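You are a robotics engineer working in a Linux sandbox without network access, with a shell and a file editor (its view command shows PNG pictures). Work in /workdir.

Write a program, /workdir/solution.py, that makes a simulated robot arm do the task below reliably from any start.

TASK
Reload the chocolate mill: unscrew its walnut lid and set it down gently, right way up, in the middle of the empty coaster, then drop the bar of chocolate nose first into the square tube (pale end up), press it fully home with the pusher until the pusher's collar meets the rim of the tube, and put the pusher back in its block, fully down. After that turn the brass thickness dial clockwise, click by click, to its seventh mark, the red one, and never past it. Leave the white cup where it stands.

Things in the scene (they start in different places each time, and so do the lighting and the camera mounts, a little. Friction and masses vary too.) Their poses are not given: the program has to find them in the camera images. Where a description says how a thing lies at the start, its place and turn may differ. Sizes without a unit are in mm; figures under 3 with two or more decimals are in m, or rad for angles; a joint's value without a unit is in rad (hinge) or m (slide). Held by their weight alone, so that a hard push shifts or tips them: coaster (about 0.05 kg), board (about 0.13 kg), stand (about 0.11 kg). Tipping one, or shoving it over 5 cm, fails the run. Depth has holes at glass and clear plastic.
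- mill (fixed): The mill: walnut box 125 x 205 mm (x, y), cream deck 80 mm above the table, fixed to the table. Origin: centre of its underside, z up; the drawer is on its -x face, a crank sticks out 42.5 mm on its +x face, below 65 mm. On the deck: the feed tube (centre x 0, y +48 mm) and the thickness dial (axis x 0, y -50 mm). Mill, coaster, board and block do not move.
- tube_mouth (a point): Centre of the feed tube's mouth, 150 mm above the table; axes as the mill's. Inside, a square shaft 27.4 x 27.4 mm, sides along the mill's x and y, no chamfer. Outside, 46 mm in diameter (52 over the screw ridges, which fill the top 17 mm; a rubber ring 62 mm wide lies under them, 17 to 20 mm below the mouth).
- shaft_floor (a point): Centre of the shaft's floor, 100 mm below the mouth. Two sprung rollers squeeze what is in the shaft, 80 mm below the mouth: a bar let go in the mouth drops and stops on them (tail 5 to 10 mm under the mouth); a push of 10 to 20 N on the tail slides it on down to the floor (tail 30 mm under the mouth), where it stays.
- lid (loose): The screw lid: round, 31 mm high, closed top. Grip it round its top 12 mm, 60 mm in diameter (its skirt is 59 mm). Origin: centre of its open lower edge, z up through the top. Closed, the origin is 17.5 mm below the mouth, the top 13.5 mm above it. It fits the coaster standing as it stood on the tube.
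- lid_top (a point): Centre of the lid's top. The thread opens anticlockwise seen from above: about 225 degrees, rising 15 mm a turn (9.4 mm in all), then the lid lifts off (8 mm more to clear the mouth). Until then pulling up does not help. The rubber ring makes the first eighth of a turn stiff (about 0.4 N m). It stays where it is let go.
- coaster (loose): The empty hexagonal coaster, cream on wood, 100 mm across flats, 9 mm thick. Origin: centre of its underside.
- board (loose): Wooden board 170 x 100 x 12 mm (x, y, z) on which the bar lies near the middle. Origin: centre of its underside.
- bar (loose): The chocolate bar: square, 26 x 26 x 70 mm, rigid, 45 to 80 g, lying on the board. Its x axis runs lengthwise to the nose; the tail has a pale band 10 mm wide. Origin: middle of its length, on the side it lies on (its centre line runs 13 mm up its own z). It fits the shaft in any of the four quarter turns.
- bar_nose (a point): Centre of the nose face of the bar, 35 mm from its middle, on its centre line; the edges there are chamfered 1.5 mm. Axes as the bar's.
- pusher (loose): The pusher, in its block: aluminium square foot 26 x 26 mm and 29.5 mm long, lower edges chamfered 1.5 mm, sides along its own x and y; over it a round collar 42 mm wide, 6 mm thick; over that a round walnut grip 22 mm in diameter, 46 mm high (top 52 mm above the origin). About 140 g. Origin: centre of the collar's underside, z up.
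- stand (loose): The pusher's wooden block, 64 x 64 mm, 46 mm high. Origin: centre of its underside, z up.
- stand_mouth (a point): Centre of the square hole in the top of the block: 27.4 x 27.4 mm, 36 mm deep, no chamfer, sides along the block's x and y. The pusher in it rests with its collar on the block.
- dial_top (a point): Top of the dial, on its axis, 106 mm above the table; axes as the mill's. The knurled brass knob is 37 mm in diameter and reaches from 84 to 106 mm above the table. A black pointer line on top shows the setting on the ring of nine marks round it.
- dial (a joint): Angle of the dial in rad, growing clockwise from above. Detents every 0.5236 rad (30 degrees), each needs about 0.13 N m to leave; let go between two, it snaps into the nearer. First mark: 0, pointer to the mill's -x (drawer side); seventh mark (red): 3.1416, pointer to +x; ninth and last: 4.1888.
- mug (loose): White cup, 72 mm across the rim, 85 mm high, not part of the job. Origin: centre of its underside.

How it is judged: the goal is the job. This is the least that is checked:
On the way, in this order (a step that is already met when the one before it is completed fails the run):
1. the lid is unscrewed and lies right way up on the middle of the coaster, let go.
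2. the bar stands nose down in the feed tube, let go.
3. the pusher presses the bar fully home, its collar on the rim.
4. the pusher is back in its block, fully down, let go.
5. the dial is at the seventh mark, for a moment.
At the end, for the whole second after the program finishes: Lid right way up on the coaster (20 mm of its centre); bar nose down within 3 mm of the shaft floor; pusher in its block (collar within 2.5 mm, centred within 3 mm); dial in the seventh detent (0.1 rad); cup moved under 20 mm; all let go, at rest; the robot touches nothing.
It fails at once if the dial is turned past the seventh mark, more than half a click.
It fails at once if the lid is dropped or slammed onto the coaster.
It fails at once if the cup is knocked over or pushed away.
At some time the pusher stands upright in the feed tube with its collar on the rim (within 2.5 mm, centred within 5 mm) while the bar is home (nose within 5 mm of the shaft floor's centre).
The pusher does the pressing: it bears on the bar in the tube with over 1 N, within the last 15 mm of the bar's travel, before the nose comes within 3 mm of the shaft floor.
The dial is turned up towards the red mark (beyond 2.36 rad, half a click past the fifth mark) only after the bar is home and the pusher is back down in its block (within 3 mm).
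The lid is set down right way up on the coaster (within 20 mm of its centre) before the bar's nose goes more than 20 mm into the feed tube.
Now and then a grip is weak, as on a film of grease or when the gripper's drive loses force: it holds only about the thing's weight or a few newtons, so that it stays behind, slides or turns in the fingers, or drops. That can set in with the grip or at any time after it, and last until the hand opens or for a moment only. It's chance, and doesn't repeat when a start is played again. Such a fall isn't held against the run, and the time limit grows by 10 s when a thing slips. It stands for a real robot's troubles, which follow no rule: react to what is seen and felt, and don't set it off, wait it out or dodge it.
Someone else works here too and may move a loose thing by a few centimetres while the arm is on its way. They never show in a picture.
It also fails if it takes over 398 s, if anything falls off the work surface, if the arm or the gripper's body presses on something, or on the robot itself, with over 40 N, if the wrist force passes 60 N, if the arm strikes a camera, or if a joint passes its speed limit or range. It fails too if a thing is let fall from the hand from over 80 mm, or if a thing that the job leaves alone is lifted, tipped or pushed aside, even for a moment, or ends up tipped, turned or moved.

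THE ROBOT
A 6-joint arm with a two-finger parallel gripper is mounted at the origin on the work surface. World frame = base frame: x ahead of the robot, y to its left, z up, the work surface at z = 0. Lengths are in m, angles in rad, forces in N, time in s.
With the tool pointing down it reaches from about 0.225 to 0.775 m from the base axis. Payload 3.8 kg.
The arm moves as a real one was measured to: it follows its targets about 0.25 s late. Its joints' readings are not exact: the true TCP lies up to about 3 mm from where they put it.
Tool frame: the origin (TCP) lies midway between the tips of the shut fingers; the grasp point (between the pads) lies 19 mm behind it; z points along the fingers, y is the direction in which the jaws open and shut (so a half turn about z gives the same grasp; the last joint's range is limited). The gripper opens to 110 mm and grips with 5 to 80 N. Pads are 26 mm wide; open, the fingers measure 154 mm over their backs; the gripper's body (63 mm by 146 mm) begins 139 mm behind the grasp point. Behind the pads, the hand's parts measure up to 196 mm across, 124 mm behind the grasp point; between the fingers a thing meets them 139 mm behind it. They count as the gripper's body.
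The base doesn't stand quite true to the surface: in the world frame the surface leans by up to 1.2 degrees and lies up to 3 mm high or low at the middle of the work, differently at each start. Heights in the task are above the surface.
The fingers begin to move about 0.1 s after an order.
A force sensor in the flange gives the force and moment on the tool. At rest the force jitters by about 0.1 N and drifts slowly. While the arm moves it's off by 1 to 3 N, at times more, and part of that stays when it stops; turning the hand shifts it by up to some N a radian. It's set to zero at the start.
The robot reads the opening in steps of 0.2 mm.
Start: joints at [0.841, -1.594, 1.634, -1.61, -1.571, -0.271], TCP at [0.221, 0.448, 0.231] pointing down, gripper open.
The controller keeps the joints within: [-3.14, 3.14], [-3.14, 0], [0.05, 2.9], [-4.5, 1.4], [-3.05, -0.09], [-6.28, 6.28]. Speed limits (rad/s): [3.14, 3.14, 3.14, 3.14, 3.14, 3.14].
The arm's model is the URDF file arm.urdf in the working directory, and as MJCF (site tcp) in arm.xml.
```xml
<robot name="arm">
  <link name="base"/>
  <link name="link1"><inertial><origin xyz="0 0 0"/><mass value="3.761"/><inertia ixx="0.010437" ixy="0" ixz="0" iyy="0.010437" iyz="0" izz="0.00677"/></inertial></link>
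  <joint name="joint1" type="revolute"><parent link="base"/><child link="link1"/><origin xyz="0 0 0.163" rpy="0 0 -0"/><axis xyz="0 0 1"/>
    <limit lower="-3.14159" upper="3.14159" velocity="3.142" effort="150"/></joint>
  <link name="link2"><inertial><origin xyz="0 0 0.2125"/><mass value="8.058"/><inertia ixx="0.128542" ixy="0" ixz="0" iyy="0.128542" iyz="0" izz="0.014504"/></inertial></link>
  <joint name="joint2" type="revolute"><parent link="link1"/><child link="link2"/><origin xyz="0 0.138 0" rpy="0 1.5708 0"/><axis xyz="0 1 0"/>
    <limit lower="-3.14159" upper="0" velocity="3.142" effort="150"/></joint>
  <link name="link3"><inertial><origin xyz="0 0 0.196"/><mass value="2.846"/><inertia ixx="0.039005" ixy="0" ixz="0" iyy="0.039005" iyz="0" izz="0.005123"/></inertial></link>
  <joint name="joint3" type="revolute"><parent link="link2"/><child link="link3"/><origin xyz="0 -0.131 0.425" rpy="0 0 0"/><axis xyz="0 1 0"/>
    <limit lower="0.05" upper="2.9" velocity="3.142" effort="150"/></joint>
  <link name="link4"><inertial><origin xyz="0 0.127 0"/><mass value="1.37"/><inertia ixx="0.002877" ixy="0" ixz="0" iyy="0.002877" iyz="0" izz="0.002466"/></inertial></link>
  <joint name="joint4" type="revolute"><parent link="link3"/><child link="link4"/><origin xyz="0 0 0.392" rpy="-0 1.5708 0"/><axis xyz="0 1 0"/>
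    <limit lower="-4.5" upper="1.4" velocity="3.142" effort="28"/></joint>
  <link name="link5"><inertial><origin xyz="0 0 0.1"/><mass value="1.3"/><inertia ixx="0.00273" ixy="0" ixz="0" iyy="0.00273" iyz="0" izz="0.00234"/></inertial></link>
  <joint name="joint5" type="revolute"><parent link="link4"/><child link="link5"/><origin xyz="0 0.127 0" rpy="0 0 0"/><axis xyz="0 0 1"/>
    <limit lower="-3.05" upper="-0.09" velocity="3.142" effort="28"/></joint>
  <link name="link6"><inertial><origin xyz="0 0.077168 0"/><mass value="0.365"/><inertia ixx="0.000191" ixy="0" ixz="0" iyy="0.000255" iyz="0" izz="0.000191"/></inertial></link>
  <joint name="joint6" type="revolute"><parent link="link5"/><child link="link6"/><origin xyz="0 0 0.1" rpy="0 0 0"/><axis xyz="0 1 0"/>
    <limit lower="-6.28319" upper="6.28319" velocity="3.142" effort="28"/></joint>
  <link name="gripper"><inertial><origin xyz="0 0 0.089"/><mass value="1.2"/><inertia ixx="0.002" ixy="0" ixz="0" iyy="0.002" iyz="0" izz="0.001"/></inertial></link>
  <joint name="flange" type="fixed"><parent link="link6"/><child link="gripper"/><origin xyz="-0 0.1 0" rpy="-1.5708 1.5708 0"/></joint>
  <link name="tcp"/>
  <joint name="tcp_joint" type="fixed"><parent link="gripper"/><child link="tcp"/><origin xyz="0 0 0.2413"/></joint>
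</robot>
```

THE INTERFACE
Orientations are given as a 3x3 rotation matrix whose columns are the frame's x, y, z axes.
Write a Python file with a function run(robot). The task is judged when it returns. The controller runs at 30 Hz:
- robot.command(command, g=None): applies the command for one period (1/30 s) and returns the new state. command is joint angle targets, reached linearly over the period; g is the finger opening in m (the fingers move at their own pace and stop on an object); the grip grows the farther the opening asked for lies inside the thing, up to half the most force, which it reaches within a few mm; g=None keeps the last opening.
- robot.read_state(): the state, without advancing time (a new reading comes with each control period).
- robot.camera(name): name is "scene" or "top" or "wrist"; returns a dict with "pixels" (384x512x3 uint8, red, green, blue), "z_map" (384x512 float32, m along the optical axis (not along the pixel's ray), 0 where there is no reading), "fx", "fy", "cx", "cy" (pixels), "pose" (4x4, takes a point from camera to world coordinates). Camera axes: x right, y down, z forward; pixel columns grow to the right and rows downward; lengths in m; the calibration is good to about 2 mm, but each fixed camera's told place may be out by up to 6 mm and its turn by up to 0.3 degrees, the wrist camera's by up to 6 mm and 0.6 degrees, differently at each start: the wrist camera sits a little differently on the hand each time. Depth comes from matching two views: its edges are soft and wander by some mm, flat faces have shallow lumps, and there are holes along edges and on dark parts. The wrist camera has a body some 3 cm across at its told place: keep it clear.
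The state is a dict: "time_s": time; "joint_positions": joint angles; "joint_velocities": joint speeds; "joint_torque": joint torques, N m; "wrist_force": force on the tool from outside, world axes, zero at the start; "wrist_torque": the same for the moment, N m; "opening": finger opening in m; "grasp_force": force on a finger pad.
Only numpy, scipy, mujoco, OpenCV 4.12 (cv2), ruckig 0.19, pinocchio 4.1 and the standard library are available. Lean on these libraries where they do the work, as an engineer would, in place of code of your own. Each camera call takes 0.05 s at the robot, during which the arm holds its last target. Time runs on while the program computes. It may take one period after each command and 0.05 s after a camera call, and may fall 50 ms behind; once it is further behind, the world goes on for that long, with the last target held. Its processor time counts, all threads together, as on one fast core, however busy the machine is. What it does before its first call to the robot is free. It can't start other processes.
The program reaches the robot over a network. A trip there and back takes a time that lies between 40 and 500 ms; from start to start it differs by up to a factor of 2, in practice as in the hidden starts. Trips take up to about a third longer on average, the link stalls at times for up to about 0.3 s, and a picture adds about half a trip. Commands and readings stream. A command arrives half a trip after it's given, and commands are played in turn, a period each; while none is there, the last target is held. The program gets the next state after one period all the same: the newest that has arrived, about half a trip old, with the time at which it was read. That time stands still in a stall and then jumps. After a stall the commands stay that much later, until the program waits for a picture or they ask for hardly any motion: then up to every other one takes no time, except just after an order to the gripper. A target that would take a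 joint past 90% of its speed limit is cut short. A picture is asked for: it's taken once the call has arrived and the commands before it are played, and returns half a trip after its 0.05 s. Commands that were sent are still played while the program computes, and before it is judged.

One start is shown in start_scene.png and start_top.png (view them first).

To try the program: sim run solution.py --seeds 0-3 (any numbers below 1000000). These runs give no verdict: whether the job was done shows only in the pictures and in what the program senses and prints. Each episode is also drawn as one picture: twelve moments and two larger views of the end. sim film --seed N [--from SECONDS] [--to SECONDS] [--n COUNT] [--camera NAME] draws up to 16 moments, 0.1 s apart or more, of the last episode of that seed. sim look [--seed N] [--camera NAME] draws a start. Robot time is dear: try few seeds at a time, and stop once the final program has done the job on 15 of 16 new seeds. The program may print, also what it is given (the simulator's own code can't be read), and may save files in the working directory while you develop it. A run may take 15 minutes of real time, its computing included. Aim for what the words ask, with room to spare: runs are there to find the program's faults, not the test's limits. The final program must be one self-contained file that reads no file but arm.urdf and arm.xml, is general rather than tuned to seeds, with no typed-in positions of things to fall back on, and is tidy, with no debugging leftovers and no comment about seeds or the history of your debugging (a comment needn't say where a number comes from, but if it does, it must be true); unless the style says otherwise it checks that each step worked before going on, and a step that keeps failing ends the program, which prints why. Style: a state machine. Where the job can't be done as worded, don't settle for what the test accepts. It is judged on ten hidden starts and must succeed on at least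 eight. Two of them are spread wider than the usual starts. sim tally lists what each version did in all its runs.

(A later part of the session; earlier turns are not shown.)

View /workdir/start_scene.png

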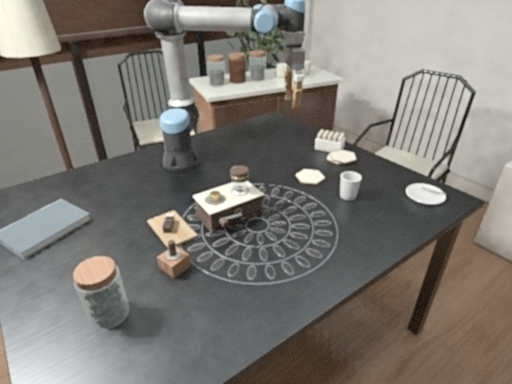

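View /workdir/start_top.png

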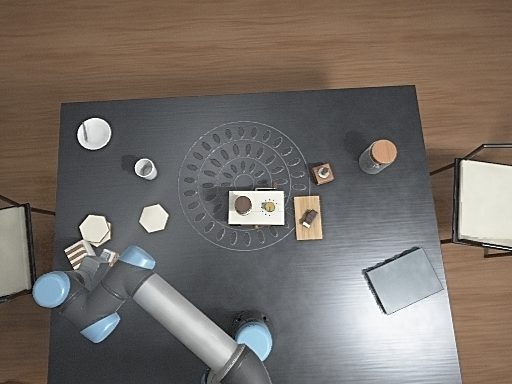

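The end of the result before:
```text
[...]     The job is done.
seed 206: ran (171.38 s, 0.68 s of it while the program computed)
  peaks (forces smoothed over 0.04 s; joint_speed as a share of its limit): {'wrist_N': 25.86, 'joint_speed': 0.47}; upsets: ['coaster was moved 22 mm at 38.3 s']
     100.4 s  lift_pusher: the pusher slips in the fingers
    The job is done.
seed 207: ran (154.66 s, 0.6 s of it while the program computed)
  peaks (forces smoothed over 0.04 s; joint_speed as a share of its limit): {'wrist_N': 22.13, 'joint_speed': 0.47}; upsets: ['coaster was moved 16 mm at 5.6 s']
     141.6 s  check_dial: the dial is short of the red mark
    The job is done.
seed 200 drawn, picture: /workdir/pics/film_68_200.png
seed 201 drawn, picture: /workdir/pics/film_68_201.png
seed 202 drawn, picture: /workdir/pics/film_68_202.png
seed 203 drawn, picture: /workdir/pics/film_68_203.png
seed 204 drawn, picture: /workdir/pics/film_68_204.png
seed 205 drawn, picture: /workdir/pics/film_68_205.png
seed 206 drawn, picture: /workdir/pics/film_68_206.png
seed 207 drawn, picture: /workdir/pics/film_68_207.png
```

```bash
cd /workdir; sim run solution.py --seeds 208-215 > o2.txt; grep -E "^seed.*(ran|stop)|peaks|[a-z]: |Giving|done|Error" o2.txt; python -c "
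import cv2,numpy as np,glob
for n,r in (('m.png',range(200,208)),('m2.png',range(208,216))):
    im=[cv2.resize(cv2.imread(glob.glob(f'pics/film_*_{i}.png')[0])[675:],None,fx=.8,fy=.8,interpolation=cv2.INTER_AREA) for i in r]
    cv2.imwrite(n,np.vstack([np.hstack(im[i:i+2]) for i in range(0,8,2)]))"
```

View /workdir/m.png

View /workdir/m2.png

```text
seed 208: ran (146.27 s, 0.15 s of it while the program computed)
  peaks (forces smoothed over 0.04 s; joint_speed as a share of its limit): {'wrist_N': 24.55, 'joint_speed': 0.47}
    The job is done.
seed 209: ran (154.75 s, 0.22 s of it while the program computed)
  peaks (forces smoothed over 0.04 s; joint_speed as a share of its limit): {'wrist_N': 19.78, 'joint_speed': 0.47}
      59.9 s  grip_bar: the bar is held weakly
    The job is done.
seed 210: ran (179.78 s, 0.46 s of it while the program computed)
  peaks (forces smoothed over 0.04 s; joint_speed as a share of its limit): {'wrist_N': 25.37, 'joint_speed': 0.47}; upsets: ['coaster was moved 23 mm at 36.8 s']
      68.1 s  grip_bar: the bar slips in the fingers
    The job is done.
seed 211: ran (146.26 s, 0.22 s of it while the program computed)
  peaks (forces smoothed over 0.04 s; joint_speed as a share of its limit): {'wrist_N': 25.12, 'joint_speed': 0.47}; upsets: ['coaster was moved 22 mm at 36.7 s']
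    The job is done.
seed 212: ran (178.97 s, 0.38 s of it while the program computed)
  peaks (forces smoothed over 0.04 s; joint_speed as a share of its limit): {'wrist_N': 21.86, 'joint_speed': 0.47}
      64.5 s  grip_bar: the bar is held weakly
     109.9 s  lift_pusher: the pusher is held weakly
    The job is done.
seed 213: ran (145.62 s, 0.35 s of it while the program computed)
  peaks (forces smoothed over 0.04 s; joint_speed as a share of its limit): {'wrist_N': 21.47, 'joint_speed': 0.47}
    The job is done.
seed 214: ran (145.6 s, 0.38 s of it while the program computed)
  peaks (forces smoothed over 0.04 s; joint_speed as a share of its limit): {'wrist_N': 21.21, 'joint_speed': 0.47}; upsets: ['coaster was moved 24 mm at 34.7 s']
    The job is done.
seed 215: ran (153.22 s, 0.28 s of it while the program computed)
  peaks (forces smoothed over 0.04 s; joint_speed as a share of its limit): {'wrist_N': 26.46, 'joint_speed': 0.47}; upsets: ['coaster was moved 25 mm at 16.8 s']
    The job is done.
seed 208 drawn, picture: /workdir/pics/film_76_208.png
seed 209 drawn, picture: /workdir/pics/film_76_209.png
seed 210 drawn, picture: /workdir/pics/film_76_210.png
seed 211 drawn, picture: /workdir/pics/film_76_211.png
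seed 212 drawn, picture: /workdir/pics/film_76_212.png
seed 213 drawn, picture: /workdir/pics/film_76_213.png
seed 214 drawn, picture: /workdir/pics/film_76_214.png
seed 215 drawn, picture: /workdir/pics/film_76_215.png
```

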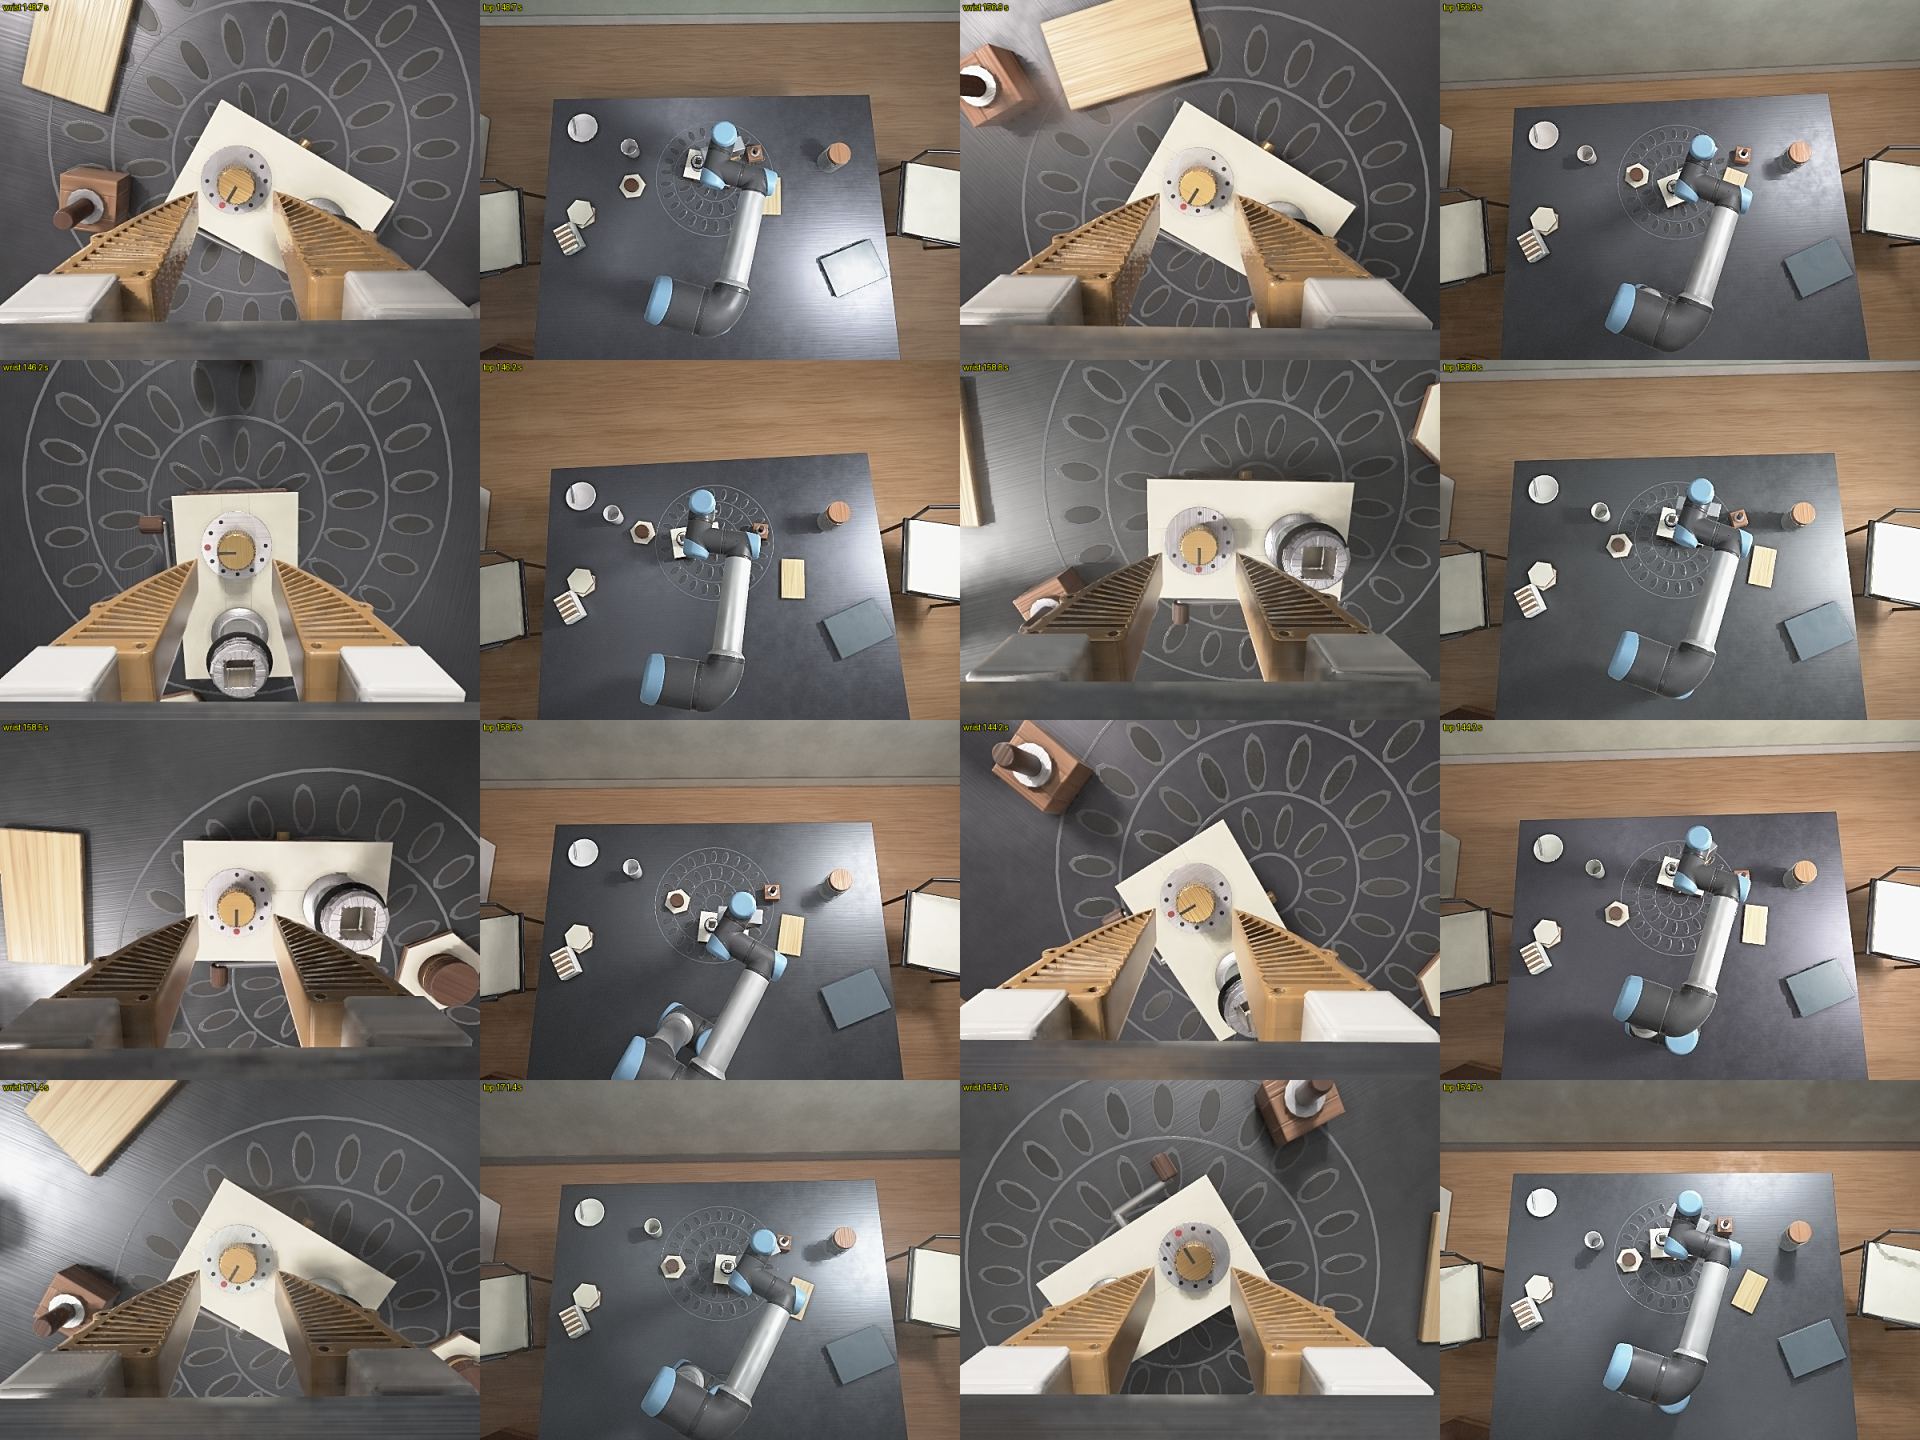

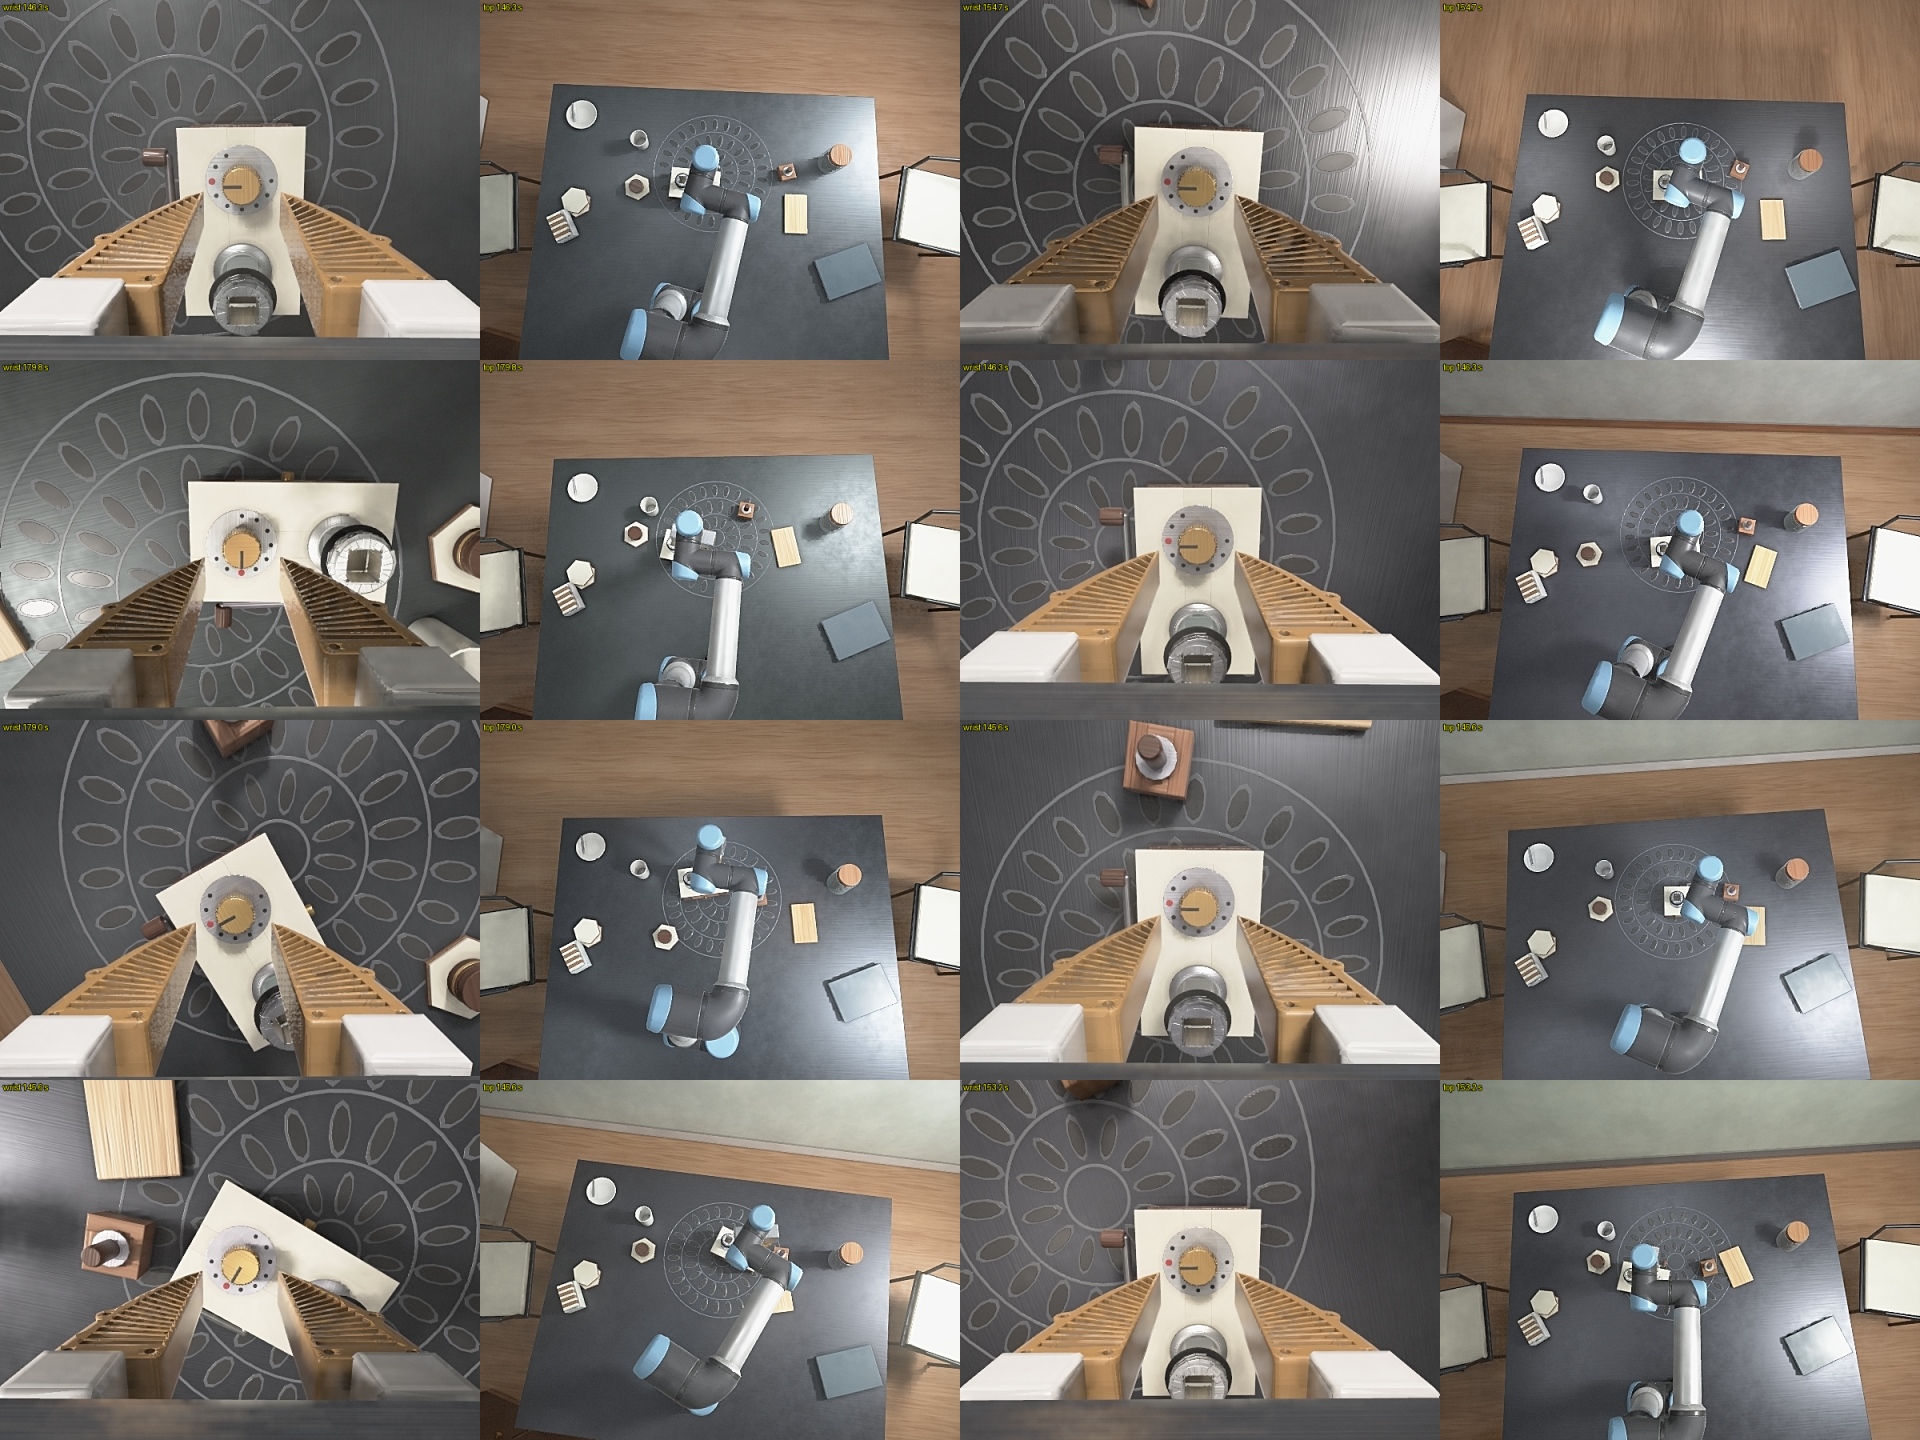

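```bash
cd /workdir; md5sum solution.py; grep -nciE "debug|seed" solution.py; sim tally | cut -c1-200 | tail -40; mkdir -p scratch; mv base.py dev.py ed.py lg.py off.py probe.py t1.py t2.py t_*.py viz.py plan_test.py pt2.py debug_version.py o?.txt m.png m2.png d scratch/; ls
```

```text
18d456ed2f90607c38aaa26803137500  solution.py
0
versions 1-4: 5 runs
version 5, dev.py: 2 runs, on seeds 0-1; peak wrist force 34 N, highest fall 39 mm, largest shift of a thing to be left alone 0 mm
version 6, dev.py: 12 runs, on seeds 2-13; peak wrist force 28 N, highest fall 37 mm, largest shift of a thing to be left alone 0 mm
version 7, t_pusher.py: 1 runs, on seeds 3; peak wrist force 10 N, highest fall 43 mm, largest shift of a thing to be left alone 0 mm
version 8, t_lid.py: 1 runs, on seeds 3; peak wrist force 11 N, highest fall 109 mm, largest shift of a thing to be left alone 0 mm
version 9, t_lid.py: 2 runs, on seeds 3; peak wrist force 12 N, highest fall 4 mm, largest shift of a thing to be left alone 0 mm
version 10, t_flip.py: 1 runs, on seeds 2; peak wrist force 22 N, highest fall 0 mm, largest shift of a thing to be left alone 0 mm
version 11, t_bar.py: 1 runs, on seeds 1; peak wrist force 20 N, highest fall 0 mm, largest shift of a thing to be left alone 0 mm
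version 12, t_side.py: 1 runs, on seeds 2; peak wrist force 13 N, highest fall 2 mm, largest shift of a thing to be left alone 0 mm
version 13, t_pusher.py: 1 runs, on seeds 3; peak wrist force 14 N, highest fall 18 mm, largest shift of a thing to be left alone 0 mm
version 14, t_pusher.py: 1 runs, on seeds 3; peak wrist force 10 N, highest fall 21 mm, largest shift of a thing to be left alone 0 mm
version 15, t_survey.py: 32 runs, on seeds 100-131; peak wrist force 2 N, highest fall 0 mm, largest shift of a thing to be left alone 0 mm
version 16, solution.py as it stands: 16 runs, on seeds 200-215; peak wrist force 29 N, highest fall 38 mm, largest shift of a thing to be left alone 0 mm
__pycache__
arm.urdf
arm.xml
pics
scratch
solution.py
start_scene.png
start_top.png
```

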